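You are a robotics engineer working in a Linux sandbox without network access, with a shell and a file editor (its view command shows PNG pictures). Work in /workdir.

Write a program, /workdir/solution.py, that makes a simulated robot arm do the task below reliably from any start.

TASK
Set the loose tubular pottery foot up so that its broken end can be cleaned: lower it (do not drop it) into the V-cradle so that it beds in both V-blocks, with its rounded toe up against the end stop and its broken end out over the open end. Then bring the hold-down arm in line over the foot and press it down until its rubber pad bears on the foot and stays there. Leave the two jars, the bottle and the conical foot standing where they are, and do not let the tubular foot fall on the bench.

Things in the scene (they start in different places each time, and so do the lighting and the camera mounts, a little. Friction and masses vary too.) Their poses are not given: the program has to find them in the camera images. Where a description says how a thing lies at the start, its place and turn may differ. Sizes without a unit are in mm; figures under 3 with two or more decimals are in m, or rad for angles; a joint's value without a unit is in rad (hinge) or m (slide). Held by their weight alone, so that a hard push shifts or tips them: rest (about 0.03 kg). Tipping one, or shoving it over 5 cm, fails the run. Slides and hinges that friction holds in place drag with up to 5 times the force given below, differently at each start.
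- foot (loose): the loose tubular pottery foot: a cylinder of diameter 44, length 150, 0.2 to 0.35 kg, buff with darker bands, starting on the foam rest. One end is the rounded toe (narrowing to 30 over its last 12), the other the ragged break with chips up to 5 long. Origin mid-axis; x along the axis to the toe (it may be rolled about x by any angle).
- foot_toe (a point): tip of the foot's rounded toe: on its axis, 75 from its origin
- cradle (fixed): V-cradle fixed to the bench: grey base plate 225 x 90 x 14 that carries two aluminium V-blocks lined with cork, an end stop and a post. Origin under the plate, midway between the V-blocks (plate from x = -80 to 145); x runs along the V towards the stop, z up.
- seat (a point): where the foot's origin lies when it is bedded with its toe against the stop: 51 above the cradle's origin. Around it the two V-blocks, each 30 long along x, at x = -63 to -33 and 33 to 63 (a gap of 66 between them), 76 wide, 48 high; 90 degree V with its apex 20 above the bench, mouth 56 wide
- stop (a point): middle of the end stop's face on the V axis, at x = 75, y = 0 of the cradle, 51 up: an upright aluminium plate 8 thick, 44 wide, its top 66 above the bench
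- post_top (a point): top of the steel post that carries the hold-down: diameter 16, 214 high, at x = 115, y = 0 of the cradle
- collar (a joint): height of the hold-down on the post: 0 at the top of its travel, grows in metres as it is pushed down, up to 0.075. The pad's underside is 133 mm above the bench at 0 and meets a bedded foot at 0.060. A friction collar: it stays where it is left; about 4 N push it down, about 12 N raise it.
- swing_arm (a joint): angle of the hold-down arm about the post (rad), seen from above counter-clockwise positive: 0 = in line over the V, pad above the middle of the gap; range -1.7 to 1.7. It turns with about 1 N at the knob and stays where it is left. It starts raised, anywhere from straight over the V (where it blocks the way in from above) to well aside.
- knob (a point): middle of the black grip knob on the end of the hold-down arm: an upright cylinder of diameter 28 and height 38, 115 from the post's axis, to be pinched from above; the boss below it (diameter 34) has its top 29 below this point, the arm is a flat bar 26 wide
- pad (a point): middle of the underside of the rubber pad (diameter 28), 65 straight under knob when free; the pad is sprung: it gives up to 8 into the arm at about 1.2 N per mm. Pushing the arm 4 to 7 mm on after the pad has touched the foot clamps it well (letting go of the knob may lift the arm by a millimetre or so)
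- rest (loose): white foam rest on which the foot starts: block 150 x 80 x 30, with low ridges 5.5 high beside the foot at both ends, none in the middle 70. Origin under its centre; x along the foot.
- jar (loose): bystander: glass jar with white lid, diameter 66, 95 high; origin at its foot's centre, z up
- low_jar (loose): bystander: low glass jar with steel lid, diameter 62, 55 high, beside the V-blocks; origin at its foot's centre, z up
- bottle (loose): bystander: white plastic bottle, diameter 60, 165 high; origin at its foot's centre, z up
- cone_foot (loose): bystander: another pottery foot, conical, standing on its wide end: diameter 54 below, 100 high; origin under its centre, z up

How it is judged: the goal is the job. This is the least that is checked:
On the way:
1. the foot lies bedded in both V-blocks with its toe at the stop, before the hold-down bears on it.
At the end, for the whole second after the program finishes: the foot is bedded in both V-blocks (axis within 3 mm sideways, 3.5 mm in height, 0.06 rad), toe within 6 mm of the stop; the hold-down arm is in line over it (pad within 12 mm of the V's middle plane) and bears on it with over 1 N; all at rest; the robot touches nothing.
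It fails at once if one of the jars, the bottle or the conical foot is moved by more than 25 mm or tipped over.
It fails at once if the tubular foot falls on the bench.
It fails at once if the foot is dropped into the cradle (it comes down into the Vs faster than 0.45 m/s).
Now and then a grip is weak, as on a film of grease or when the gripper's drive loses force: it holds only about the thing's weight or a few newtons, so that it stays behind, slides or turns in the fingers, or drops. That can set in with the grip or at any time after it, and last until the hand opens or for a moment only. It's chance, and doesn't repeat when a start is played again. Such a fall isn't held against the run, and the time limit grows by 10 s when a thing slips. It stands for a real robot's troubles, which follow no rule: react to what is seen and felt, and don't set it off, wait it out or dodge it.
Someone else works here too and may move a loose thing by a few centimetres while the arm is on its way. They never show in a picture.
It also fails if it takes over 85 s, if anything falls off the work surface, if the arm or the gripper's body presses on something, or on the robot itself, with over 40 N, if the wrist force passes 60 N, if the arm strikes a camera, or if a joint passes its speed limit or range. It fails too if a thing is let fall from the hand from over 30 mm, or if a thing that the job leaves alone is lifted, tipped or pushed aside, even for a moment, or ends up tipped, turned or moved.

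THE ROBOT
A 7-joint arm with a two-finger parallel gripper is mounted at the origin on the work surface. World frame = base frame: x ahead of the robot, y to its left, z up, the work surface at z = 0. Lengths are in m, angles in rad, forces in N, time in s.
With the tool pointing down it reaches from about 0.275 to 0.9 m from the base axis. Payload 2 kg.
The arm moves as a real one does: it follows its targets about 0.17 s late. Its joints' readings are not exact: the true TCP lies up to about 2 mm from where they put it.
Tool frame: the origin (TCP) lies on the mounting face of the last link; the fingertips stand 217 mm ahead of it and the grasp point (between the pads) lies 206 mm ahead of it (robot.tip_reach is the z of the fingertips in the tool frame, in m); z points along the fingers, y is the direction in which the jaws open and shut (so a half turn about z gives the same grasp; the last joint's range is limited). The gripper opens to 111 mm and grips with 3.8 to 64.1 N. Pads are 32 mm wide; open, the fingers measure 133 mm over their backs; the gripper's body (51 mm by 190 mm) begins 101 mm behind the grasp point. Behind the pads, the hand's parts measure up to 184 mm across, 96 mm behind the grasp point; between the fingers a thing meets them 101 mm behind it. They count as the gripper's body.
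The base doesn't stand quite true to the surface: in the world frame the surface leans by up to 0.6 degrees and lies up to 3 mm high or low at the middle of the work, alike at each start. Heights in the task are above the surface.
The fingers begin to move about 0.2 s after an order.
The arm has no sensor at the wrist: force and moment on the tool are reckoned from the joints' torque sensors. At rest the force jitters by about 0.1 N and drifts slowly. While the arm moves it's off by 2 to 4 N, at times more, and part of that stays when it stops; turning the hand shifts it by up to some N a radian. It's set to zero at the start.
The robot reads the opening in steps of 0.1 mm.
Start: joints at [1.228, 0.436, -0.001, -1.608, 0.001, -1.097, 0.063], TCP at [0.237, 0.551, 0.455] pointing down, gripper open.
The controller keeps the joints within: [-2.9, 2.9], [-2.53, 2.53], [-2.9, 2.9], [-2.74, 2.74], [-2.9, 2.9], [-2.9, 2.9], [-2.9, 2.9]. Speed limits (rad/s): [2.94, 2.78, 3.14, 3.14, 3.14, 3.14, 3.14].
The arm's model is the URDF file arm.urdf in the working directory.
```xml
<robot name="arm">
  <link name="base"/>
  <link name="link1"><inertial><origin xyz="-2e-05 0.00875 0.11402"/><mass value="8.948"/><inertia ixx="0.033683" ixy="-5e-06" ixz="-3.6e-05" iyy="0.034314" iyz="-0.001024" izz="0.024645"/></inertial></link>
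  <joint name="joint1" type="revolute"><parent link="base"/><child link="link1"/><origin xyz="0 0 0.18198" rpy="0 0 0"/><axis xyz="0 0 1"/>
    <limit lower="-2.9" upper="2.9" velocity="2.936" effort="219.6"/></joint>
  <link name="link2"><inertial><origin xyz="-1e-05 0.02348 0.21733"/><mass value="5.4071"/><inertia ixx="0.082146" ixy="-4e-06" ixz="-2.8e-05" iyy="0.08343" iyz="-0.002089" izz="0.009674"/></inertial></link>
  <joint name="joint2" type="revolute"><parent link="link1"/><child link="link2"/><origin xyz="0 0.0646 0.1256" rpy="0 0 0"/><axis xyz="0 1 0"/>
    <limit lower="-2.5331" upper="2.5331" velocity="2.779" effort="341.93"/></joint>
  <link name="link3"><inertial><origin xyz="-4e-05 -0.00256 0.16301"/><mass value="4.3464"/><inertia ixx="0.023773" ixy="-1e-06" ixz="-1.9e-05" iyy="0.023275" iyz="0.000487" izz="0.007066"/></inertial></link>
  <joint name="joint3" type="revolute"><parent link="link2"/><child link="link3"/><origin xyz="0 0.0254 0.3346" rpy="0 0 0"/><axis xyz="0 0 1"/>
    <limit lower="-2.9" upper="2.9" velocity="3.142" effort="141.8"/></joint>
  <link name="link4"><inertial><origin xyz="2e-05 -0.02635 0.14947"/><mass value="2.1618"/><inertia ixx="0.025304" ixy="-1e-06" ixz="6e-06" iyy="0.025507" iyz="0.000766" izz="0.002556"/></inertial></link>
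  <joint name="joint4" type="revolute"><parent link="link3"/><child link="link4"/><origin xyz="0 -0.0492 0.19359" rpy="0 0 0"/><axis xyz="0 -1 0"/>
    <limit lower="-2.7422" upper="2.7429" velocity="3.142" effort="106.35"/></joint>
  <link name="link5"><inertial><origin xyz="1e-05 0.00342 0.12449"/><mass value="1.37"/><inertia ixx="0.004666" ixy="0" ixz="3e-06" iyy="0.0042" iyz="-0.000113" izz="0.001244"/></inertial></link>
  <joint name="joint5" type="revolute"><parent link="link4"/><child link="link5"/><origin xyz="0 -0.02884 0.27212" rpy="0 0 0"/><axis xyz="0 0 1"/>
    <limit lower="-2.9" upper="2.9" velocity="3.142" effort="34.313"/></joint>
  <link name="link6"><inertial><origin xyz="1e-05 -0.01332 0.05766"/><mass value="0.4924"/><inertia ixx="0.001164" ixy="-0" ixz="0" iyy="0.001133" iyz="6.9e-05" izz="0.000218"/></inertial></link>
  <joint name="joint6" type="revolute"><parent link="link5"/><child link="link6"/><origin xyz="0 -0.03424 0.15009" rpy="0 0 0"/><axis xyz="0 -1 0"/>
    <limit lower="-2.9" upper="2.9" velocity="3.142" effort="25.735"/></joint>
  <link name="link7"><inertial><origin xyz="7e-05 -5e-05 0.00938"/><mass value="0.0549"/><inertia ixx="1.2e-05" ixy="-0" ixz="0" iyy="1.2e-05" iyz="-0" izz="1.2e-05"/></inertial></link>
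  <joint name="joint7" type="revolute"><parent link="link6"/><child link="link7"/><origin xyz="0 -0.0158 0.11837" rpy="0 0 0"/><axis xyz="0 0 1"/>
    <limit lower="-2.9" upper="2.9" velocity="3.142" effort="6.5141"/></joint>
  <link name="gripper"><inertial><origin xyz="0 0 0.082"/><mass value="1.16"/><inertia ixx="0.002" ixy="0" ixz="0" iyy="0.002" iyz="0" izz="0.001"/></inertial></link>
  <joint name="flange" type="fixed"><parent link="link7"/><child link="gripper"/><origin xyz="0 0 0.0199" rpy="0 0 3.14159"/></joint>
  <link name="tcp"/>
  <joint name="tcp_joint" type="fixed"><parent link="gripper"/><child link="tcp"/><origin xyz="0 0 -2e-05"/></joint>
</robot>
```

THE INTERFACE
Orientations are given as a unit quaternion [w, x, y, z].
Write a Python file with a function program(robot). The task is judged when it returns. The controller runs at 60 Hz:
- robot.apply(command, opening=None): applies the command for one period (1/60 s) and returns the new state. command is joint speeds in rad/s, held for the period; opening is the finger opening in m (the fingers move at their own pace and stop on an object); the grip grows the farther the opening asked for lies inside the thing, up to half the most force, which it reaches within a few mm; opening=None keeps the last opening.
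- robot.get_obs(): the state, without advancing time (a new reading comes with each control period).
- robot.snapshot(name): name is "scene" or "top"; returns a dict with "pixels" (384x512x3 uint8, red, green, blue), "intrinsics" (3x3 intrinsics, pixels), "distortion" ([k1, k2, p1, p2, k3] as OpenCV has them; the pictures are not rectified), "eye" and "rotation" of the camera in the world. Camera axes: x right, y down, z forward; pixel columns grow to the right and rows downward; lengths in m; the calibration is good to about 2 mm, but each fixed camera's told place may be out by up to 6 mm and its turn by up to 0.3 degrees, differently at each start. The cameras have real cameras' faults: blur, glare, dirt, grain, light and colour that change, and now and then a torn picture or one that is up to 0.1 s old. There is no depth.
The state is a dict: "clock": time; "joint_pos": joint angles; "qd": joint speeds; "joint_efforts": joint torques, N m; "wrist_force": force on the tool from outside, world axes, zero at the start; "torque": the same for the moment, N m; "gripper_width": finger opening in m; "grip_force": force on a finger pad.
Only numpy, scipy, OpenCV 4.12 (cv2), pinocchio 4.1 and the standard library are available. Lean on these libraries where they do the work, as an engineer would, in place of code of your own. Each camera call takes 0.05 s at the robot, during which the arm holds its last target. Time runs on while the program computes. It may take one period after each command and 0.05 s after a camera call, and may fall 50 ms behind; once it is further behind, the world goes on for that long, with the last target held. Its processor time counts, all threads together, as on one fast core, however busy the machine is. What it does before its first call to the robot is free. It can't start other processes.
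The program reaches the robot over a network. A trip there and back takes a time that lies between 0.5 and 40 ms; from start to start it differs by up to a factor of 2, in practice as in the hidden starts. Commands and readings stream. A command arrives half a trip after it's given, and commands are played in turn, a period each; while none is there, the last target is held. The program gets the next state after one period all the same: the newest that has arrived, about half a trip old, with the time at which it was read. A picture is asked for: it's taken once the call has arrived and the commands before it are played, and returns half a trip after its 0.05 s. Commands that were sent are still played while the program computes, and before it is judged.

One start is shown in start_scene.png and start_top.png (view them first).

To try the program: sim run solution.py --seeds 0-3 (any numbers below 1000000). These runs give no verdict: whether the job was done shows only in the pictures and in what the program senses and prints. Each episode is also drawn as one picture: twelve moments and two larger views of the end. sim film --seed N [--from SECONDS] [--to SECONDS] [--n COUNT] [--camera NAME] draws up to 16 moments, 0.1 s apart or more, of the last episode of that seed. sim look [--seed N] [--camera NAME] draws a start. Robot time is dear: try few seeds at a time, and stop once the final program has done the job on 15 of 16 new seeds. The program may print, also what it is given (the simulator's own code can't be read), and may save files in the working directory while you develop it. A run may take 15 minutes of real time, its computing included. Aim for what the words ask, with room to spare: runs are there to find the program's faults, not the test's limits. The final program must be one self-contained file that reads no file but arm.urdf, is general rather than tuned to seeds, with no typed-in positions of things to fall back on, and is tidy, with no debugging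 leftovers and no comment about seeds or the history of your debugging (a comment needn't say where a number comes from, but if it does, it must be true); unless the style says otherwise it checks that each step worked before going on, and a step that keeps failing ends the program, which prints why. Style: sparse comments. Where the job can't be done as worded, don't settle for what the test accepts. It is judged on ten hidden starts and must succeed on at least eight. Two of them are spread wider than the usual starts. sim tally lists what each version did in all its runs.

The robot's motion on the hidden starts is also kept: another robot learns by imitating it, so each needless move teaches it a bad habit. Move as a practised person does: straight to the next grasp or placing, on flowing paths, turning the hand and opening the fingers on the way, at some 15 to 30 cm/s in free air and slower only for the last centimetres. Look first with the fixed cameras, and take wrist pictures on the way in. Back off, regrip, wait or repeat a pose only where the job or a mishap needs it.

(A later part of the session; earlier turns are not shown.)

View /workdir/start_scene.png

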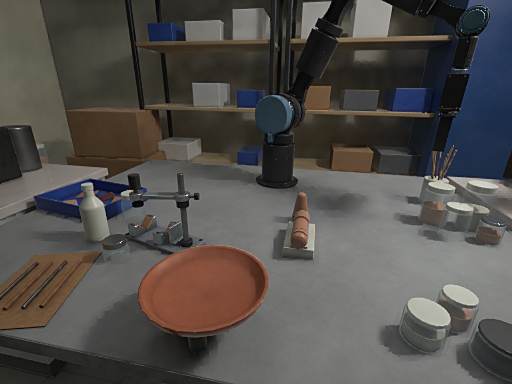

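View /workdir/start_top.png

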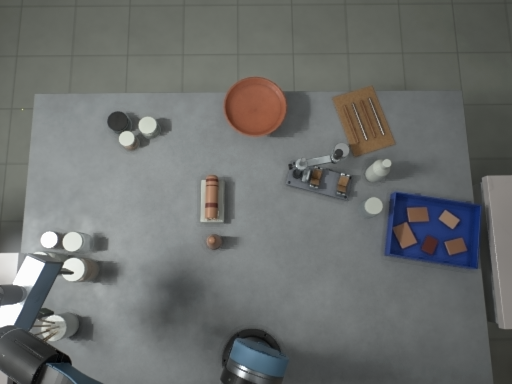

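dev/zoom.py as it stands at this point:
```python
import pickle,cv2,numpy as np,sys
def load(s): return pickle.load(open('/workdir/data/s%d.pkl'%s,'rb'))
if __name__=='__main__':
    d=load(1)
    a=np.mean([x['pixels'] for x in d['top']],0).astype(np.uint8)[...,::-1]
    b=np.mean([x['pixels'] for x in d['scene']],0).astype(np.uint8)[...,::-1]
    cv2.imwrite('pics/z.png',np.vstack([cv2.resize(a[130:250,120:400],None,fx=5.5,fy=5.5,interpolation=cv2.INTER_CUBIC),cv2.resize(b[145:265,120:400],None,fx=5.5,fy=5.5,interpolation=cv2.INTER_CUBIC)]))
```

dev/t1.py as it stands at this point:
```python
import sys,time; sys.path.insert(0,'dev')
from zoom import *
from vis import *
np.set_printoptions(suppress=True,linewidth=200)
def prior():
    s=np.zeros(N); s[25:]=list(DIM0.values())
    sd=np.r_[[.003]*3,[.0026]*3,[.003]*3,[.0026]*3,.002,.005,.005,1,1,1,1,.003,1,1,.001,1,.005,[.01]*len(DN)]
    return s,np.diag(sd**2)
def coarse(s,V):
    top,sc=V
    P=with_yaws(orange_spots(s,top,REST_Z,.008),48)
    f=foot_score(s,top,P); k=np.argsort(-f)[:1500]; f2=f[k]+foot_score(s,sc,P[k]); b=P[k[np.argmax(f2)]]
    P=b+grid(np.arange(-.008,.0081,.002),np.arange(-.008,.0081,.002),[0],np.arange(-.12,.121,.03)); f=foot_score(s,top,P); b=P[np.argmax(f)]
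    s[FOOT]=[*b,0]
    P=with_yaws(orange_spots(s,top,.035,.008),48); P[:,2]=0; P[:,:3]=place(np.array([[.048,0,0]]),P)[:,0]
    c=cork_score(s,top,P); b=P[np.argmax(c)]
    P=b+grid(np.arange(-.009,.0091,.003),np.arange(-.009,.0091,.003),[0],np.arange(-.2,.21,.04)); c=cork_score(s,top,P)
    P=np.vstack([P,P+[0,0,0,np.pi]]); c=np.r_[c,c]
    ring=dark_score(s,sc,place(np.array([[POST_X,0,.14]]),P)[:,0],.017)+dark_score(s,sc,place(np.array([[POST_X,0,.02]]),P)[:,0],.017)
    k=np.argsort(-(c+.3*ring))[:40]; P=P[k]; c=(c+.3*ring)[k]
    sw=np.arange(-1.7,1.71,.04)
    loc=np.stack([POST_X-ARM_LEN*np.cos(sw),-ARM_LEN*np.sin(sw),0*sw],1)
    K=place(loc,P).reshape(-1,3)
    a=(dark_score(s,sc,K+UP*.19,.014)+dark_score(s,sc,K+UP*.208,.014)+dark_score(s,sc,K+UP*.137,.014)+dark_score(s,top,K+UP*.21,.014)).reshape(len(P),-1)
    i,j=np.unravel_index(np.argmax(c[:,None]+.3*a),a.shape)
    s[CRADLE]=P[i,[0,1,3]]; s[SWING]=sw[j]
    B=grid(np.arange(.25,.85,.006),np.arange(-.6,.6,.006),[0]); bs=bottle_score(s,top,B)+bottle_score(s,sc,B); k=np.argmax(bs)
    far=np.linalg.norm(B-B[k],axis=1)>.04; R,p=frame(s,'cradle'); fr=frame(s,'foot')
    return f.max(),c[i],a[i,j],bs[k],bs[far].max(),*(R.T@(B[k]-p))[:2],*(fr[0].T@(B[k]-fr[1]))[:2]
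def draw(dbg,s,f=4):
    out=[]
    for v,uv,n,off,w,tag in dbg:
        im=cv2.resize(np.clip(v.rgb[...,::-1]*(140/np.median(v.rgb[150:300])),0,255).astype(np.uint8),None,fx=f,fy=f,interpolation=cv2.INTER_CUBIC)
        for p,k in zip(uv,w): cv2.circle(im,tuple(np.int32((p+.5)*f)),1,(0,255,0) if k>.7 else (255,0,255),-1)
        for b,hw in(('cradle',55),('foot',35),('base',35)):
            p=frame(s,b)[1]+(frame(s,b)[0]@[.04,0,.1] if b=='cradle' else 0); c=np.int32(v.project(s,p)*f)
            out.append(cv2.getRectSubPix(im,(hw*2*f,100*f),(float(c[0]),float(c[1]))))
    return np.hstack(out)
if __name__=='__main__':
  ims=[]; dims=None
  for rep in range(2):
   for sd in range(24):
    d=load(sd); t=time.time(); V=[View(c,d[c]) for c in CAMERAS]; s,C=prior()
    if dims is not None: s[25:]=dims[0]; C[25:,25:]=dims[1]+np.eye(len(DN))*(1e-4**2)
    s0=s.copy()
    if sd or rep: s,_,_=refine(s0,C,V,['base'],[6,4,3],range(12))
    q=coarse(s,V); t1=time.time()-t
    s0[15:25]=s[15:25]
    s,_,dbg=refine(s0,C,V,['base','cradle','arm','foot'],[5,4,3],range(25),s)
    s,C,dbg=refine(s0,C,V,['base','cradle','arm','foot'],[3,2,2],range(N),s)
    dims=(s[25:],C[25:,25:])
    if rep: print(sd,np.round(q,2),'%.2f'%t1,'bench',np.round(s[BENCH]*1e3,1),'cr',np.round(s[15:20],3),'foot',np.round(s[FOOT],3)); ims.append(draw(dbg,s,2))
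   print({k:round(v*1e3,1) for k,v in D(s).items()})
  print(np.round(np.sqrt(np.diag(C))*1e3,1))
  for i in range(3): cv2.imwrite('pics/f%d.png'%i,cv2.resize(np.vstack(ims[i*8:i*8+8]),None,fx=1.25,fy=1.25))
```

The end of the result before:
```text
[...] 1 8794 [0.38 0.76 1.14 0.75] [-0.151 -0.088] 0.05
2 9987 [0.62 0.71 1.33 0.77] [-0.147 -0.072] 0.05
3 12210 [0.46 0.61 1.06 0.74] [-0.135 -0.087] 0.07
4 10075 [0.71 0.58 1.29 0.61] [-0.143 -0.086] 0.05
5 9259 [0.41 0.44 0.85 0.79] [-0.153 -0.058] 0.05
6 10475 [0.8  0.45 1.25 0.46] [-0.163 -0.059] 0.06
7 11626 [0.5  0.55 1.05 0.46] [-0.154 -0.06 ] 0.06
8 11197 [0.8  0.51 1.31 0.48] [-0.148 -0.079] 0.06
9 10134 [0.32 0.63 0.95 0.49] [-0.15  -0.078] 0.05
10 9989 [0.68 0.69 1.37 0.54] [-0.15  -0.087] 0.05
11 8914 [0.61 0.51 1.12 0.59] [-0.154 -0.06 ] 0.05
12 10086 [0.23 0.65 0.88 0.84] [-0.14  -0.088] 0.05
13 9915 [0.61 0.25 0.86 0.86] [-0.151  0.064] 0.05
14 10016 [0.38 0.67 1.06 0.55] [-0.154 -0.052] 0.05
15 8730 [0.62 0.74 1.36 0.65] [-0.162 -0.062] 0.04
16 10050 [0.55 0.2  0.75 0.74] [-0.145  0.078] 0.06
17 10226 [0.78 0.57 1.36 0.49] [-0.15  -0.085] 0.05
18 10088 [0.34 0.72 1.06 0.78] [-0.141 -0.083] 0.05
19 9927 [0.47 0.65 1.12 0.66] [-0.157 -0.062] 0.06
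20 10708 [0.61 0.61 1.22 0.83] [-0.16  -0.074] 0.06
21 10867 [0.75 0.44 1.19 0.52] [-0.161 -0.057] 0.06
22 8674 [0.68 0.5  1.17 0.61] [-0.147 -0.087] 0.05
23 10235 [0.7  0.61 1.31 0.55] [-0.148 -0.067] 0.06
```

```bash
cd /workdir; cat > dev/a_vision.py <<'E'
"""Bed the tubular pottery foot in the V-cradle and clamp it with the hold-down."""
import cv2
import numpy as np
import pinocchio as pin
from scipy.ndimage import gaussian_filter1d
from scipy.spatial.transform import Rotation

DT = 1 / 60
AXIS, UP = np.array([1.0, 0, 0]), np.array([0, 0, 1.0])

FOOT_R = 0.022
ON_REST, ON_BENCH, SEAT_Z = 0.030 + FOOT_R, FOOT_R, 0.051
POST_X, ARM_LEN, KNOB_Z = 0.115, 0.115, 0.198
PAD_MEETS_FOOT = 0.060

# Layout of the scene estimate. FOOT is x, y, height above the bench, yaw, pitch.
CAMERA = {"top": slice(0, 6), "scene": slice(6, 12)}
BENCH, CRADLE, SWING, COLLAR, FOOT = slice(12, 15), slice(15, 18), 18, 19, slice(20, 25)
STATE = np.arange(25)
SPREAD = np.r_[[0.003] * 3, [0.0026] * 3, [0.003] * 3, [0.0026] * 3, 0.002, 0.006, 0.006,
               1, 1, 1, 1, 0.01, 1, 1, 0.001, 1, 0.005]
ORANGE, DARK = 0, 1


class Failure(Exception):
    pass


def unit(v):
    return v / np.linalg.norm(v, axis=-1, keepdims=True)


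def wrap(a):
    return (a + np.pi) % (2 * np.pi) - np.pi


def turn(yaw, pitch=0.0, roll=0.0):
    return pin.rpy.rpyToMatrix(roll, pitch, yaw)


def grid(*axes):
    return np.stack(np.meshgrid(*axes, indexing="ij"), -1).reshape(-1, len(axes))


def around(half, step):
    n = round(half / step)
    return np.arange(-n, n + 1) * step


# ---------------------------------------------------------------- vision

def bench_height(s, x, y):
    level, lean_x, lean_y = s[BENCH]
    return level + lean_x * (x - 0.55) + lean_y * y


def frame(s, body):
    """Rotation and origin of the robot's base, the foot, the cradle or the hold-down arm."""
    if body == "base":
        return np.eye(3), np.zeros(3)
    if body == "foot":
        x, y, z, yaw, pitch = s[FOOT]
        return turn(yaw, pitch), np.array([x, y, z + bench_height(s, x, y)])
    x, y, yaw = s[CRADLE]
    _, lean_x, lean_y = s[BENCH]
    R, p = turn(0, -lean_x, lean_y) @ turn(yaw), np.array([x, y, bench_height(s, x, y)])
    if body == "cradle":
        return R, p
    return R @ turn(s[SWING]), p + R @ [POST_X, 0, -s[COLLAR]]


def to_world(s, body, point):
    R, p = frame(s, body)
    return R @ point + p


def to_body(s, body, point):
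    R, p = frame(s, body)
    return (point - p) @ R


def sample(image, uv):
    rows = uv.reshape(-1, uv.shape[-2], 2).astype(np.float32)
    parts = [cv2.remap(image, rows[i:i + 30000], None, cv2.INTER_LINEAR, borderMode=cv2.BORDER_REPLICATE)
             for i in range(0, len(rows), 30000)]
    return np.concatenate(parts).reshape(uv.shape[:-1] + image.shape[2:])


class View:
    """One camera's picture as brightness and orangeness, both relative to the bench."""

    def __init__(self, name, shots):
        shot = shots[0]
        self.name, self.K, self.distortion = name, np.asarray(shot["intrinsics"]), shot["distortion"]
        self.told_eye = np.asarray(shot["eye"])
        self.told_R = Rotation.from_quat(shot["rotation"], scalar_first=True).as_matrix()
        pixels = shot["pixels"]
        if len(shots) == 3:  # the median drops a torn picture
            a, b, c = (k["pixels"] for k in shots)
            pixels = np.maximum(np.minimum(a, b), np.minimum(np.maximum(a, b), c))
        self.pixels = pixels
        image = cv2.GaussianBlur(pixels.astype(np.float32), (0, 0), 0.6)
        bench = grid(np.linspace(0.25, 0.7, 16), np.linspace(-0.4, 0.4, 24), [0])
        image /= np.median(self.read(np.zeros(len(STATE)), image, bench), axis=0) + 1
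        r, g, b = cv2.split(image)
        self.light = (r + g + b) / 3
        self.tint = (r - b) / (self.light + 0.15)
        self.tint /= max(np.percentile(self.tint[::4, ::4], 99), 0.1)
        self.orange = np.clip(self.tint / 0.4, 0, 1)

    def eye(self, s):
        return self.told_eye + s[CAMERA[self.name]][:3]

    def project(self, s, points):
        c = (points - self.eye(s)) @ (pin.exp3(s[CAMERA[self.name]][3:]) @ self.told_R)
        x, y = c[..., 0] / c[..., 2], c[..., 1] / c[..., 2]
        k1, k2, p1, p2, k3 = self.distortion
        r2 = x * x + y * y
        k = 1 + r2 * (k1 + r2 * (k2 + r2 * k3)) + 2 * (p1 * y + p2 * x)
        return np.stack([self.K[0, 0] * (x * k + p2 * r2) + self.K[0, 2],
                         self.K[1, 1] * (y * k + p1 * r2) + self.K[1, 2]], -1)

    def read(self, s, image, points):
        return sample(image, self.project(s, points))


# An outline is an array of rows (point, tangent, outward direction).

def segment(a, b, outward, n):
    a, b = np.asarray(a, float), np.asarray(b, float)
    t = (np.arange(n)[:, None] + 0.5) / n
    return np.stack([a + t * (b - a), np.tile(unit(b - a), (n, 1)), np.tile(outward, (n, 1))], 1)


def arc(centre, axis, radius, middle, half_angle, n, outward=None):
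    a = np.linspace(-half_angle, half_angle, n)[:, None]
    side = np.cross(axis, middle)
    radial = np.cos(a) * middle + np.sin(a) * side
    outward = radial if outward is None else np.tile(outward, (n, 1))
    return np.stack([centre + radius * radial, np.cos(a) * side - np.sin(a) * middle, outward], 1)


def facing(centre, axis, eye):
    d = eye - centre
    return unit(d - (d @ axis) * axis)


def flanks(centre, axis, radius, low, high, eye, n):
    near = facing(centre, axis, eye)
    c = radius / ((eye - centre) @ near)
    sides = [c * near + k * np.sqrt(1 - c * c) * np.cross(axis, near) for k in (-1, 1)]
    return [segment(centre + radius * o + low * axis, centre + radius * o + high * axis, o, n) for o in sides]


def outline(body, from_above, eye):
    """The edges of a body's dark and orange parts as seen from eye, in the body's frame."""
    o, dark, orange = np.zeros(3), [], []
    if body == "base" and from_above:
        dark.append(arc(-0.001 * UP, UP, 0.099, unit(np.array([1, 0.6, 0])), 1.0, 40))
    elif body == "base":
        dark.append(arc(-0.001 * UP, UP, 0.099, facing(o, UP, eye), 1.45, 30))
        dark += flanks(o, UP, 0.071, 0.035, 0.10, eye, 8)
    elif body == "cradle":
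        low = 0.0 if from_above else 0.006
        for x in (-0.048, 0.048):
            for k in (-1, 1) if from_above else (-np.sign(eye[1]),):
                orange.append(segment([x - 0.012, k * 0.0268, 0.047], [x + 0.012, k * 0.0268, 0.047],
                                      [0, k, 0 if from_above else 1], 6))
                orange += [segment([x + j * 0.0155, k * 0.024, 0.044], [x + j * 0.0155, k * low, 0.020 + low],
                                   j * AXIS, 6) for j in (-1, 1)]
        if not from_above:
            post = POST_X * AXIS
            dark.append(arc(post + 0.016 * UP, UP, 0.0167, facing(post, UP, eye), 1.3, 10))
            dark += flanks(post, UP, 0.0167, 0.016, 0.026, eye, 3)
    elif body == "arm":
        knob = -ARM_LEN * AXIS
        near = facing(knob, UP, eye)
        dark.append(arc(knob + 0.2124 * UP, UP, 0.0128, -near, 1.5, 10))
        if not from_above:
            dark += flanks(knob, UP, 0.0128, 0.182, 0.212, eye, 8)
            dark.append(arc(knob + 0.178 * UP, UP, 0.0128, near, 1.0, 6))
            dark.append(arc(knob + 0.133 * UP, UP, 0.014, near, 1.5, 10))
            dark.append(arc(0.1307 * UP, UP, 0.015, facing(o, UP, eye), 1.5, 10))
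            dark += flanks(o, UP, 0.015, 0.131, 0.139, eye, 3)
    elif body == "foot":
        orange += flanks(o, AXIS, 0.021, -0.068, 0.058, eye, 24)
        dark += [arc(x * AXIS, AXIS, FOOT_R, facing(o, AXIS, eye), 0.8, 6, k * AXIS) for x, k in BAND_EDGES]
    kinds = np.repeat([DARK, ORANGE], [sum(map(len, dark)), sum(map(len, orange))])
    return np.concatenate(dark + orange), kinds


BAND_EDGES = ((-0.038, -1), (-0.023, 1), (0.0337, -1), (0.0615, 1))


def match_edges(s, view, edges, kinds, reach):
    """Pixels, normals, offsets to the picture's edges within reach pixels, and their weights."""
    uv, along, out = (view.project(s, edges[:, 0] + 1e-3 * d) for d in (0, edges[:, 1], edges[:, 2]))
    normal = unit(along - uv)[:, ::-1] * [1, -1]
    normal *= np.sign(np.sum(normal * (out - uv), 1))[:, None]
    steps = around(reach + 1.5, 0.5)
    lines = uv[:, None] + steps[:, None] * normal[:, None]
    light = sample(view.light, lines)
    profile = np.where(kinds[:, None] == ORANGE, sample(view.tint, lines) / 0.7,
                       -light / (light.mean(1, keepdims=True) + 0.1))
    drop = profile[:, :-4] - profile[:, 4:]
    before, here, after, at = drop[:, :-2], drop[:, 1:-1], drop[:, 2:], steps[3:-3]
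    merit = np.where((here >= before) & (here > after), here * np.exp(-0.5 * (at / reach) ** 2), -1)
    best = np.arange(len(uv)), np.argmax(merit, 1)
    a, b, c = before[best], here[best], after[best]
    offset = at[best[1]] + 0.25 * np.clip((a - c) / np.minimum(a - 2 * b + c, -1e-6), -1, 1)
    return uv, normal, offset, (merit[best] > 0) * (b > 0.1) * np.clip(b / 0.3, 0, 1)


def fit(start, views, bodies, free, reaches, spread=SPREAD, prior=None):
    """Robust Gauss-Newton fit of the free entries; also gives each body's share of matched edges per view."""
    s, prior = start.copy(), start if prior is None else prior
    free = np.atleast_1d(STATE[free])
    for reach in reaches:
        H = np.diag(spread[free] ** -2.0)
        g = H @ (prior - s)[free]
        nudged = s + 1e-5 * np.eye(len(s))[free]
        support = {}
        for body in bodies:
            R, p = frame(s, body)
            frames = [frame(n, body) for n in nudged]
            for view in views:
                local, kinds = outline(body, view.name == "top", (view.eye(s) - p) @ R)
                edges = local @ R.T
                edges[:, 0] += p
                uv, normal, offset, weight = match_edges(s, view, edges, kinds, reach)
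                moved = np.array([view.project(n, local[:, 0] @ Rn.T + pn) for n, (Rn, pn) in zip(nudged, frames)])
                J = np.sum((moved - uv) * normal, -1) / 1e-5
                support[body, view.name] = np.mean((weight > 0.4) & (np.abs(offset) < 1))
                weight = 2 * weight / (1 + (offset / (0.3 * reach)) ** 2)
                H += (J * weight) @ J.T
                g += J @ (weight * offset)
        s[free] += np.linalg.solve(H, g)
    return s, support


# Coarse searches score many poses (x, y, z, yaw) at once.

def place(points, poses):
    x, y, z, yaw = poses.T[..., None]
    px, py, pz = np.transpose(points)
    return np.stack([x + np.cos(yaw) * px - np.sin(yaw) * py, y + np.sin(yaw) * px + np.cos(yaw) * py, z + pz], -1)


def poses_on_orange(s, view, height):
    spots = grid(np.arange(0.2, 0.9, 0.008), np.arange(-0.6, 0.6, 0.008), [height])
    spots = spots[view.read(s, view.orange, spots[:, None])[:, 0] > 0.35]
    yaws = np.linspace(-np.pi, np.pi, 48, endpoint=False)
    return np.column_stack([np.repeat(spots, len(yaws), 0), np.tile(yaws, len(spots))])


def foot_score(s, view, poses):
    p = poses[:, None, :3]
    axis = place([AXIS], poses) - p
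    side = unit(np.cross(axis, view.eye(s) - p))
    line = p + np.linspace(-0.064, 0.064, 6)[:, None] * axis
    inside, outside = (view.read(s, view.orange, np.concatenate([line - d * side, line + d * side], 1)).mean(1)
                       for d in (0.013, 0.032))
    marks = np.array([-0.030, 0.056, -0.050, -0.010, 0.024])[:, None]  # two bands, three plain places
    light = view.read(s, view.light, p + marks * axis + FOOT_R * np.cross(side, axis))
    bands = np.clip(1 - light[:, :2] / (light[:, 2:].mean(1, keepdims=True) + 0.05), -0.3, 0.4) @ [0.8, 0.4]
    return inside * (1 + bands) - outside


def cork_score(s, view, poses):
    cork = grid([-0.056, -0.040, 0.040, 0.056], [-0.02, -0.007, 0.007, 0.02], [0.035])
    metal = np.vstack([grid([-0.074, -0.022, 0.022, 0.074], [-0.015, 0.015], [0.035]),
                       grid([-0.048, 0.048], [-0.04, 0.04], [0.045]), grid([0], [-0.03, 0, 0.03], [0.02])])
    coloured = np.minimum(np.abs(view.read(s, view.tint, place(metal, poses))) / 0.4, 1)
    return view.read(s, view.orange, place(cork, poses)).mean(1) - 1.5 * coloured.mean(1)


def dark_score(s, view, points):
    """How much each point looks like an upright black part some 30 mm wide."""
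    side = unit(np.cross(view.eye(s) - points, UP))[..., None, :]
    across = np.array([-0.023, -0.007, 0.007, 0.023])[:, None]
    light = view.read(s, view.light, points[..., None, :] + across * side)
    return np.clip(1 - light[..., 1:3].mean(-1) / (light[..., ::3].min(-1) + 0.03), 0, 0.6)


def bottle_score(s, view, spots):
    """How well the picture's edge directions follow a bottle standing at each spot."""
    gx, gy = cv2.Sobel(view.light, -1, 1, 0) / 8, cv2.Sobel(view.light, -1, 0, 1) / 8
    norm = gx * gx + gy * gy + 0.015 ** 2
    field = cv2.GaussianBlur(cv2.merge([(gx * gx - gy * gy) / norm, 2 * gx * gy / norm]), (0, 0), 1.0)
    near = unit((view.eye(s) - spots) * [1, 1, 0])[:, None]
    side = np.cross(near, UP)
    if view.name == "top":
        chains = [(0.165, 0.014, np.linspace(1.2, 5.08, 7)), (0.003, 0.03, np.linspace(-1.5, 1.5, 8))]
        chains += [([0, 0.05, 0.1], 0.03, a) for a in (-1.57, 1.57)]
    else:
        chains = [(0.165, 0.014, np.linspace(2.2, 4.08, 3)), (0, 0.03, np.linspace(-1, 1, 4))]
        heights = [0, 0.02, 0.04, 0.06, 0.08, 0.1, 0.115, 0.13, 0.145, 0.163]
        chains += [(heights, [0.03] * 6 + [0.024, 0.015, 0.013, 0.014], a) for a in (-1.57, 1.57)]
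    agreement = []
    for chain in chains:
        z, r, a = (v[:, None] for v in np.broadcast_arrays(*chain))
        uv = view.project(s, spots[:, None] + z * UP + r * (np.cos(a) * near + np.sin(a) * side))
        tx, ty = np.moveaxis(unit(np.diff(uv, axis=1)), -1, 0)
        f = sample(field, (uv[:, 1:] + uv[:, :-1]) / 2)
        agreement.append(f[..., 0] * (ty * ty - tx * tx) - f[..., 1] * 2 * tx * ty)
    return np.concatenate(agreement, 1).mean(1)


def search_foot(s, views, height):
    top, scene = views
    poses = poses_on_orange(s, top, height)
    score = foot_score(s, top, poses)
    keep = np.argsort(-score)[:1500]
    best = poses[keep[np.argmax(score[keep] + foot_score(s, scene, poses[keep]))]]
    poses = best + grid(around(0.008, 0.002), around(0.008, 0.002), [0], around(0.12, 0.03))
    return [*poses[np.argmax(foot_score(s, top, poses))], 0]


def search_swing(s, views, poses):
    """The swing angle that shows the knob and the pad best for each cradle pose, and its score."""
    swings = around(1.7, 0.04)
    knobs = place(np.column_stack([POST_X - ARM_LEN * np.cos(swings), -ARM_LEN * np.sin(swings), 0 * swings]), poses)
    heights = {"top": (0.205,), "scene": (0.131, 0.185, 0.200)}
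    score = sum(dark_score(s, v, knobs + z * UP) for v in views for z in heights[v.name])
    return swings[score.argmax(1)], score.max(1)


def search_cradle(s, views):
    top, scene = views
    poses = poses_on_orange(s, top, 0.035)
    poses[:, :3] = place([[0.048, 0, -0.035]], poses)[:, 0]
    best = poses[np.argmax(cork_score(s, top, poses))]
    poses = best + grid(around(0.009, 0.003), around(0.009, 0.003), [0], np.r_[around(0.2, 0.04), np.pi + around(0.2, 0.04)])
    rings = dark_score(s, scene, place([[POST_X, 0, 0.02], [POST_X, 0, 0.132]], poses)).sum(1)
    score = cork_score(s, top, poses) + 0.3 * rings
    keep = np.argsort(-score)[:40]
    swings, arm_score = search_swing(s, views, poses[keep])
    i = np.argmax(score[keep] + 0.3 * arm_score)
    return poses[keep[i], [0, 1, 3]], swings[i]


def search_bottles(s, views):
    """Every spot that may be the bottle, the one bystander that is tall enough to meet the gripper's body."""
    top = views[0]
    spots = grid(np.arange(0.25, 0.85, 0.005), np.arange(-0.6, 0.6, 0.005), [0])
    caps = top.project(s, spots[:, None] + 0.16 * UP)
    white = (sample(top.light, caps) > 1.02 * sample(cv2.blur(top.light, (41, 41)), caps))
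    spots = spots[(white & (np.abs(sample(top.tint, caps)) < 0.2))[:, 0]]
    score = sum(bottle_score(s, v, spots) for v in views)
    found, least = [], 0.8 * score.max()
    while score.max() > least and len(found) < 3:
        found.append(spots[score.argmax()])
        score[np.linalg.norm(spots - found[-1], axis=1) < 0.05] = -1
    return found


def survey(views):
    """Finds everything, and corrects both cameras against the robot's base and each other."""
    prior = np.zeros(len(STATE))
    s, _ = fit(prior, views, ["base"], slice(0, 12), (6, 4, 3))
    s[FOOT] = search_foot(s, views, ON_REST)
    s[CRADLE], s[SWING] = search_cradle(s, views)
    s[COLLAR] = 0.007
    prior[CRADLE.start:] = s[CRADLE.start:]
    return fit(s, views, ["base", "cradle", "arm", "foot"], STATE, (5, 4, 3, 3, 2, 2), prior=prior)
E
cat > dev/t3.py <<'E'
import sys,time; sys.path.insert(0,'dev')
from zoom import *
from a_vision import *
np.set_printoptions(suppress=True,linewidth=220)
for sd in range(24):
    d=load(sd); t=time.time(); V=[View(c,d[c]) for c in CAMERA]; t1=time.time(); s,sup=survey(V); t2=time.time(); b=search_bottles(s,V)
    print(sd,'%.2f %.2f %.2f'%(t1-t,t2-t1,time.time()-t2),np.round(list(sup.values()),2),np.round(s[BENCH]*1e3,1),np.round(s[15:],3),[np.round(to_body(s,'cradle',x)[:2],2).tolist() for x in b])
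import pinocchio as pin
m=pin.buildModelFromUrdf('arm.urdf'); D=m.createData(); pin.framesForwardKinematics(m,D,d['obs']['joint_pos']); print(D.oMf[m.getFrameId('tcp')])
E
OMP_NUM_THREADS=1 python3 dev/t3.py
```

```text
0 0.01 0.46 0.06 [1.   1.   0.9  0.83 1.   1.   0.99 0.96] [-0.3  1.1 -0.6] [ 0.564 -0.102  1.281  0.184  0.012  0.63   0.22   0.053  2.211  0.001] [[-0.15, -0.08]]
1 0.01 0.35 0.05 [0.9  0.91 0.85 1.   1.   1.   1.   1.  ] [ 0.7  3.4 -5.4] [ 0.443  0.188  1.85  -0.225  0.022  0.613 -0.137  0.053  1.659  0.001] [[-0.16, -0.08]]
2 0.01 0.31 0.06 [0.82 1.   0.94 0.81 1.   0.81 0.99 0.9 ] [-0.8  1.1 -0.9] [ 0.535 -0.099  1.328 -0.942  0.     0.569  0.235  0.052  0.319 -0.001] [[-0.15, -0.07]]
3 0.01 0.33 0.07 [0.92 1.   0.93 0.79 0.2  0.88 0.99 0.81] [-0.4  2.3 -6.2] [ 0.476  0.262  1.611 -0.51   0.014  0.481 -0.133  0.053  0.62   0.001] [[-0.15, -0.06]]
4 0.01 0.37 0.06 [1.   1.   0.76 0.71 0.7  1.   1.   0.94] [-0.3 -0.6 -3.7] [ 0.577 -0.138  1.311 -0.196  0.002  0.58   0.131  0.052  0.658 -0.   ] [[-0.15, -0.08]]
5 0.01 0.53 0.05 [0.98 1.   1.   0.92 1.   1.   1.   0.99] [ 0.3  2.6 -9.2] [ 0.615  0.134  1.438  0.236 -0.003  0.57  -0.247  0.052 -0.31  -0.   ] [[-0.15, -0.07], [-0.14, 0.07]]
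6 0.01 0.31 0.06 [0.98 1.   0.83 0.58 1.   1.   1.   0.92] [ 0.9  1.  -4.4] [ 0.631 -0.203  1.505 -0.056  0.007  0.537  0.141  0.052  1.213  0.   ] [[-0.16, -0.06]]
7 0.01 0.33 0.07 [1.   1.   0.75 0.96 0.4  0.98 1.   0.99] [ -0.1  -3.3 -10.1] [ 0.554  0.287  1.409 -0.213  0.007  0.499 -0.103  0.052  2.508  0.001] [[-0.15, -0.07]]
8 0.01 0.34 0.06 [1.   1.   0.75 0.69 0.9  1.   1.   0.92] [-0.7  2.5 -7. ] [ 0.605 -0.197  1.74  -0.002  0.006  0.546  0.077  0.053  0.84   0.001] [[-0.15, -0.07]]
9 0.01 0.31 0.06 [1.   1.   0.9  0.98 0.9  0.91 0.96 0.99] [ 1.2  6.6 -5.3] [ 0.481  0.316  1.731 -0.539 -0.001  0.658 -0.248  0.053  2.635  0.001] [[-0.15, -0.08]]
10 0.01 0.33 0.06 [1.   1.   1.   0.77 0.8  0.78 1.   0.94] [ 0.8 -1.5 -1.8] [ 0.493 -0.259  1.364 -1.057  0.014  0.584  0.131  0.052  2.396  0.001] [[-0.15, -0.08]]
11 0.01 0.31 0.05 [0.82 1.   0.82 0.75 1.   1.   0.76 0.9 ] [-0.2  0.  -5.8] [ 0.508 -0.187  1.285 -0.326 -0.     0.585  0.144  0.052  0.433 -0.001] [[-0.15, -0.06]]
12 0.01 0.34 0.06 [0.92 0.98 0.74 0.98 1.   1.   1.   0.92] [ 0.4 -0.2 -9.5] [ 0.44   0.277  1.385  0.422  0.002  0.486 -0.24   0.052  0.203  0.   ] [[-0.14, -0.08], [-0.15, 0.05]]
13 0.01 0.38 0.06 [1.  1.  1.  0.9 1.  1.  1.  1. ] [ 1.4  5.5 -7.1] [ 0.601  0.164  1.421 -0.885 -0.     0.598 -0.165  0.053 -0.53  -0.001] [[-0.16, -0.06], [-0.15, 0.06]]
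14 0.01 0.32 0.06 [1.   1.   0.9  0.92 1.   0.91 1.   0.79] [ 0.6  5.4 -4.6] [ 0.488  0.265  1.788  0.734 -0.003  0.639 -0.086  0.053  2.383  0.001] [[-0.15, -0.06]]
15 0.01 0.39 0.05 [0.95 1.   0.88 0.81 0.7  0.86 1.   0.94] [ 0.3 -1.7 -2.5] [ 0.512 -0.234  1.292 -0.807  0.017  0.521  0.134  0.052  0.72  -0.001] [[-0.16, -0.07]]
16 0.01 0.39 0.07 [0.95 1.   0.89 0.92 1.   0.93 1.   0.99] [-0.9  2.1 -7.7] [ 0.596  0.129  1.474 -1.225  0.011  0.629 -0.282  0.053 -3.158  0.   ] [[-0.15, 0.06], [-0.16, -0.07]]
17 0.01 0.36 0.06 [0.98 1.   0.72 0.83 1.   0.97 0.97 0.93] [ 0.8 -1.  -5.6] [ 0.58  -0.253  1.482 -0.599  0.018  0.484  0.204  0.052  2.187  0.001] [[-0.15, -0.09]]
18 0.01 0.32 0.06 [0.92 0.96 0.92 0.88 0.8  1.   1.   1.  ] [ 0.3  6.9 -6.2] [ 0.508  0.162  1.31  -0.505  0.011  0.645 -0.218  0.052  1.928  0.001] [[-0.15, -0.07]]
19 0.01 0.31 0.05 [1.   1.   0.76 0.92 0.5  1.   1.   0.96] [ -0.2   1.8 -10.3] [ 0.54   0.282  1.307 -0.125  0.011  0.624 -0.14   0.053  1.887  0.003] [[-0.15, -0.07]]
20 0.01 0.34 0.06 [0.92 1.   1.   1.   1.   0.91 1.   0.96] [ 0.7  3.1 -7. ] [ 0.498  0.172  1.582 -1.066 -0.001  0.585 -0.146  0.053 -2.744 -0.001] [[-0.16, -0.08]]
21 0.01 0.35 0.06 [1.   1.   0.89 0.75 1.   1.   0.99 0.83] [ 1.5  1.7 -4.5] [ 0.502 -0.253  1.322  0.414  0.001  0.57   0.219  0.053  0.12  -0.   ] [[-0.16, -0.06]]
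22 0.01 0.39 0.05 [0.9  0.98 0.85 1.   1.   1.   1.   0.94] [-1.3  1.2 -6.5] [ 0.571  0.247  1.657 -0.033  0.01   0.601 -0.125  0.053 -3.194  0.   ] [[-0.16, -0.08]]
23 0.01 0.33 0.06 [1.   1.   0.83 0.79 1.   1.   1.   0.97] [ 0.1  0.5 -4.2] [ 0.557 -0.129  1.342  0.555  0.015  0.482  0.21   0.053  0.817  0.001] [[-0.15, -0.06]]
  R =
    0.395631     0.918409 -0.000657712
    0.918408    -0.395631  -0.00136848
 -0.00151703  -6.2637e-05    -0.999999
  p = 0.237279 0.550915 0.454758
```

```bash
cd /workdir; python3 - <<'E'
t=open('dev/a_vision.py').read()
t=t.replace("""            dark.append(arc(0.1307 * UP, UP, 0.015, facing(o, UP, eye), 1.5, 10))
            dark += flanks(o, UP, 0.015, 0.131, 0.139, eye, 3)
""","""            dark.append(arc(0.1307 * UP, UP, 0.015, facing(o, UP, eye), 1.5, 10))
            dark += flanks(o, UP, 0.015, 0.131, 0.139, eye, 3)
""")
t=t.replace("dark.append(arc(knob + 0.2124 * UP, UP, 0.0128, -near, 1.5, 10))","dark.append(arc(knob + 0.2124 * UP, UP, 0.0128, -near, *((2.2, 16) if from_above else (1.5, 10))))")
a=t.index("def search_swing"); b=t.index("def search_cradle")
t=t[:a]+'''def search_arm(s, views, collars):
    """The swing and collar values at which the hold-down's black parts stand out most."""
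    options = grid(around(1.7, 0.025), collars)
    swings = np.unique(options[:, 0])
    R, p = frame(s, "cradle")
    post = p + R @ (POST_X * AXIS)
    score = 0
    for view in views:
        eye = (view.eye(s) - post) @ R
        edges, _ = outline("arm", view.name == "top", eye)
        on_knob = edges[:, 0, 0] < -ARM_LEN / 2
        shift = ARM_LEN * np.column_stack([1 - np.cos(options[:, 0]), -np.sin(options[:, 0]), 0 * options[:, 0]])
        points = edges[:, 0] + on_knob[:, None] * shift[:, None] - options[:, 1, None, None] * UP
        sight = unit(eye - edges[:, 0])
        outward = unit(edges[:, 2] - sight * np.sum(edges[:, 2] * sight, 1, keepdims=True))
        inside, outside = (view.read(s, view.light, post + (points + d * outward) @ R.T) for d in (-0.004, 0.004))
        score = score + np.clip((outside - inside) / (outside + inside + 0.1), -0.1, 0.3).sum(1)
    return options[np.argmax(score)]


'''.replace("    swings = np.unique(options[:, 0])\n","")+t[b:]
a=t.index("    score = cork_score(s, top, poses) + 0.3 * rings"); b=t.index("def search_bottles")
t=t[:a]+"    return poses[np.argmax(cork_score(s, top, poses) + 0.4 * rings), [0, 1, 3]]\n\n\n"+t[b:]
a=t.index("    s[CRADLE], s[SWING] = search_cradle")
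t=t[:a]+'''    s[CRADLE] = search_cradle(s, views)
    prior[CRADLE.start:] = s[CRADLE.start:]
    s, _ = fit(s, views, ["base", "cradle", "foot"], STATE, (5, 4, 3), prior=prior)
    s[SWING], s[COLLAR] = prior[SWING], prior[COLLAR] = search_arm(s, views, np.arange(-0.003, 0.035, 0.003))
    return fit(s, views, ["base", "cradle", "arm", "foot"], STATE, (3, 2, 2), prior=prior)
'''
open('dev/a_vision.py','w').write(t)
E
cat > dev/ov.py <<'E'
import numpy as np,cv2
def overlay(M,s,v,bodies,f=3,centre='cradle',hw=60,hh=55):
    im=cv2.resize(np.clip(v.pixels[...,::-1]*min(3,max(1,130/np.median(v.pixels[150:300]))),0,255).astype(np.uint8),None,fx=f,fy=f,interpolation=cv2.INTER_CUBIC)
    for b in bodies:
        R,p=M.frame(s,b); l,k=M.outline(b,v.name=='top',(v.eye(s)-p)@R); e=l@R.T; e[:,0]+=p
        uv,n,off,w=M.match_edges(s,v,e,k,2)
        for q,ok in zip(uv,(w>.4)&(abs(off)<1)): cv2.circle(im,tuple(np.int32((q+.5)*f)),1,(0,255,0) if ok else (255,0,255),-1)
    c=v.project(s,M.to_world(s,centre,np.array([.05,0,.11]) if centre=='cradle' else np.zeros(3)))*f
    return cv2.getRectSubPix(im,(hw*2*f,hh*2*f),(float(c[0]),float(c[1])))
E
cat > dev/t3.py <<'E'
import sys,time; sys.path.insert(0,'dev')
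from zoom import *
from a_vision import *
import a_vision as M, ov
np.set_printoptions(suppress=True,linewidth=220); ims=[]
for sd in range(24):
    d=load(sd); t=time.time(); V=[View(c,d[c]) for c in CAMERA]; t1=time.time(); s,sup=survey(V); t2=time.time()
    print(sd,'%.2f'%(t2-t1),np.round(list(sup.values()),2),np.round(s[BENCH]*1e3,1),np.round(s[15:],3))
    ims.append(np.hstack([ov.overlay(M,s,v,['cradle','arm'],3,hw=45,hh=50) for v in V]))
for k in (0,1): cv2.imwrite('pics/f%d.png'%k,np.vstack([np.hstack(ims[i:i+3]) for i in range(k*12,k*12+12,3)]))
E
OMP_NUM_THREADS=1 python3 dev/t3.py
```

View /workdir/pics/f0.png

View /workdir/pics/f1.png

```text
0 0.38 [1.   1.   0.89 0.81 1.   1.   0.99 0.96] [-0.3  1.4 -1.6] [ 0.564 -0.102  1.279  0.185  0.012  0.631  0.22   0.053  2.211  0.001]
1 0.35 [0.9  0.91 0.83 1.   1.   1.   1.   1.  ] [ 0.8  3.3 -5.1] [ 0.443  0.188  1.852 -0.228  0.022  0.613 -0.137  0.053  1.659  0.001]
2 0.32 [0.82 1.   0.94 0.81 0.94 0.84 0.99 0.9 ] [-0.9  1.8 -0.2] [ 0.535 -0.099  1.33  -0.944  0.001  0.569  0.235  0.052  0.319 -0.001]
3 0.32 [0.92 1.   0.93 0.88 0.75 0.93 1.   0.79] [-0.4  6.1 -5.7] [ 0.476  0.262  1.617 -0.54   0.015  0.481 -0.133  0.053  0.618  0.001]
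4 0.29 [1.   1.   0.76 0.71 0.75 1.   1.   0.94] [-0.3 -0.7 -3.9] [ 0.577 -0.138  1.312 -0.196  0.002  0.58   0.131  0.052  0.658 -0.   ]
5 0.36 [0.98 1.   1.   0.92 0.88 1.   1.   0.99] [ 0.3  2.6 -9.2] [ 0.615  0.134  1.438  0.234 -0.003  0.57  -0.247  0.052 -0.31  -0.   ]
6 0.33 [0.98 1.   0.83 0.58 0.94 1.   1.   0.92] [ 0.9  1.7 -4.9] [ 0.631 -0.203  1.504 -0.056  0.007  0.537  0.141  0.052  1.213  0.   ]
7 0.30 [1.   1.   0.75 0.92 0.75 0.98 1.   0.99] [-0.2  1.4 -9. ] [ 0.554  0.287  1.412 -0.253  0.009  0.499 -0.103  0.053  2.508  0.001]
8 0.32 [1.   1.   0.76 0.73 1.   1.   1.   0.9 ] [-0.7  2.7 -8.2] [ 0.605 -0.197  1.735 -0.002  0.006  0.546  0.077  0.053  0.84   0.001]
9 0.32 [1.   1.   0.9  0.98 1.   0.91 0.96 0.99] [ 1.2  6.2 -5.5] [ 0.481  0.316  1.732 -0.538 -0.001  0.658 -0.248  0.053  2.635  0.001]
10 0.32 [1.   1.   1.   0.77 0.88 0.78 1.   0.94] [ 0.8 -1.5 -1.8] [ 0.493 -0.259  1.364 -1.057  0.014  0.584  0.131  0.052  2.396  0.001]
11 0.29 [0.82 1.   0.83 0.75 0.88 1.   0.76 0.9 ] [-0.2  0.3 -5.4] [ 0.508 -0.187  1.286 -0.328 -0.     0.585  0.144  0.052  0.434 -0.001]
12 0.36 [0.92 0.98 0.75 0.98 1.   1.   1.   0.92] [ 0.4  0.2 -9.2] [ 0.44   0.277  1.385  0.42   0.002  0.486 -0.24   0.052  0.204  0.   ]
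13 0.36 [1.   1.   1.   0.9  0.81 1.   1.   1.  ] [ 1.4  6.1 -7.1] [ 0.601  0.164  1.419 -0.884 -0.     0.598 -0.165  0.053 -0.53  -0.001]
14 0.31 [1.   1.   0.9  0.92 0.88 0.91 1.   0.79] [ 0.6  5.1 -4.6] [ 0.488  0.265  1.788  0.733 -0.003  0.639 -0.086  0.053  2.384  0.001]
15 0.31 [0.92 1.   0.88 0.81 0.69 0.84 1.   0.96] [ 0.3 -2.2 -2.9] [ 0.512 -0.234  1.291 -0.806  0.017  0.521  0.134  0.052  0.721 -0.001]
16 0.33 [0.95 1.   0.89 0.92 1.   0.93 1.   0.99] [-0.9  2.7 -7.7] [ 0.596  0.129  1.474 -1.225  0.011  0.629 -0.282  0.053 -3.158  0.   ]
17 0.32 [0.98 1.   0.72 0.81 1.   0.97 0.97 0.94] [ 0.9 -0.6 -5.6] [ 0.58  -0.253  1.481 -0.6    0.018  0.485  0.204  0.052  2.187  0.001]
18 0.34 [0.92 0.96 0.92 0.88 0.81 1.   1.   1.  ] [ 0.3  7.5 -5.8] [ 0.508  0.162  1.31  -0.506  0.011  0.645 -0.218  0.053  1.928  0.001]
19 0.31 [0.98 1.   0.76 0.92 0.62 1.   1.   0.96] [-0.3  2.9 -9.4] [ 0.54   0.282  1.308 -0.135  0.012  0.623 -0.14   0.053  1.887  0.003]
20 0.35 [0.92 1.   1.   1.   1.   0.91 1.   0.96] [ 0.7  3.3 -6.8] [ 0.498  0.172  1.582 -1.065 -0.001  0.585 -0.146  0.053 -2.744 -0.001]
21 0.31 [1.   1.   0.89 0.75 1.   1.   0.99 0.83] [ 1.5  1.7 -4.3] [ 0.502 -0.253  1.321  0.414  0.001  0.57   0.219  0.053  0.12  -0.   ]
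22 0.31 [0.9  0.98 0.85 1.   1.   1.   1.   0.94] [-1.3  1.  -6.3] [ 0.571  0.247  1.656 -0.032  0.01   0.601 -0.125  0.053 -3.194  0.   ]
23 0.40 [1.   1.   0.83 0.81 1.   1.   1.   0.97] [ 0.   0.7 -4.6] [ 0.557 -0.129  1.341  0.555  0.015  0.482  0.21   0.053  0.817  0.001]
```

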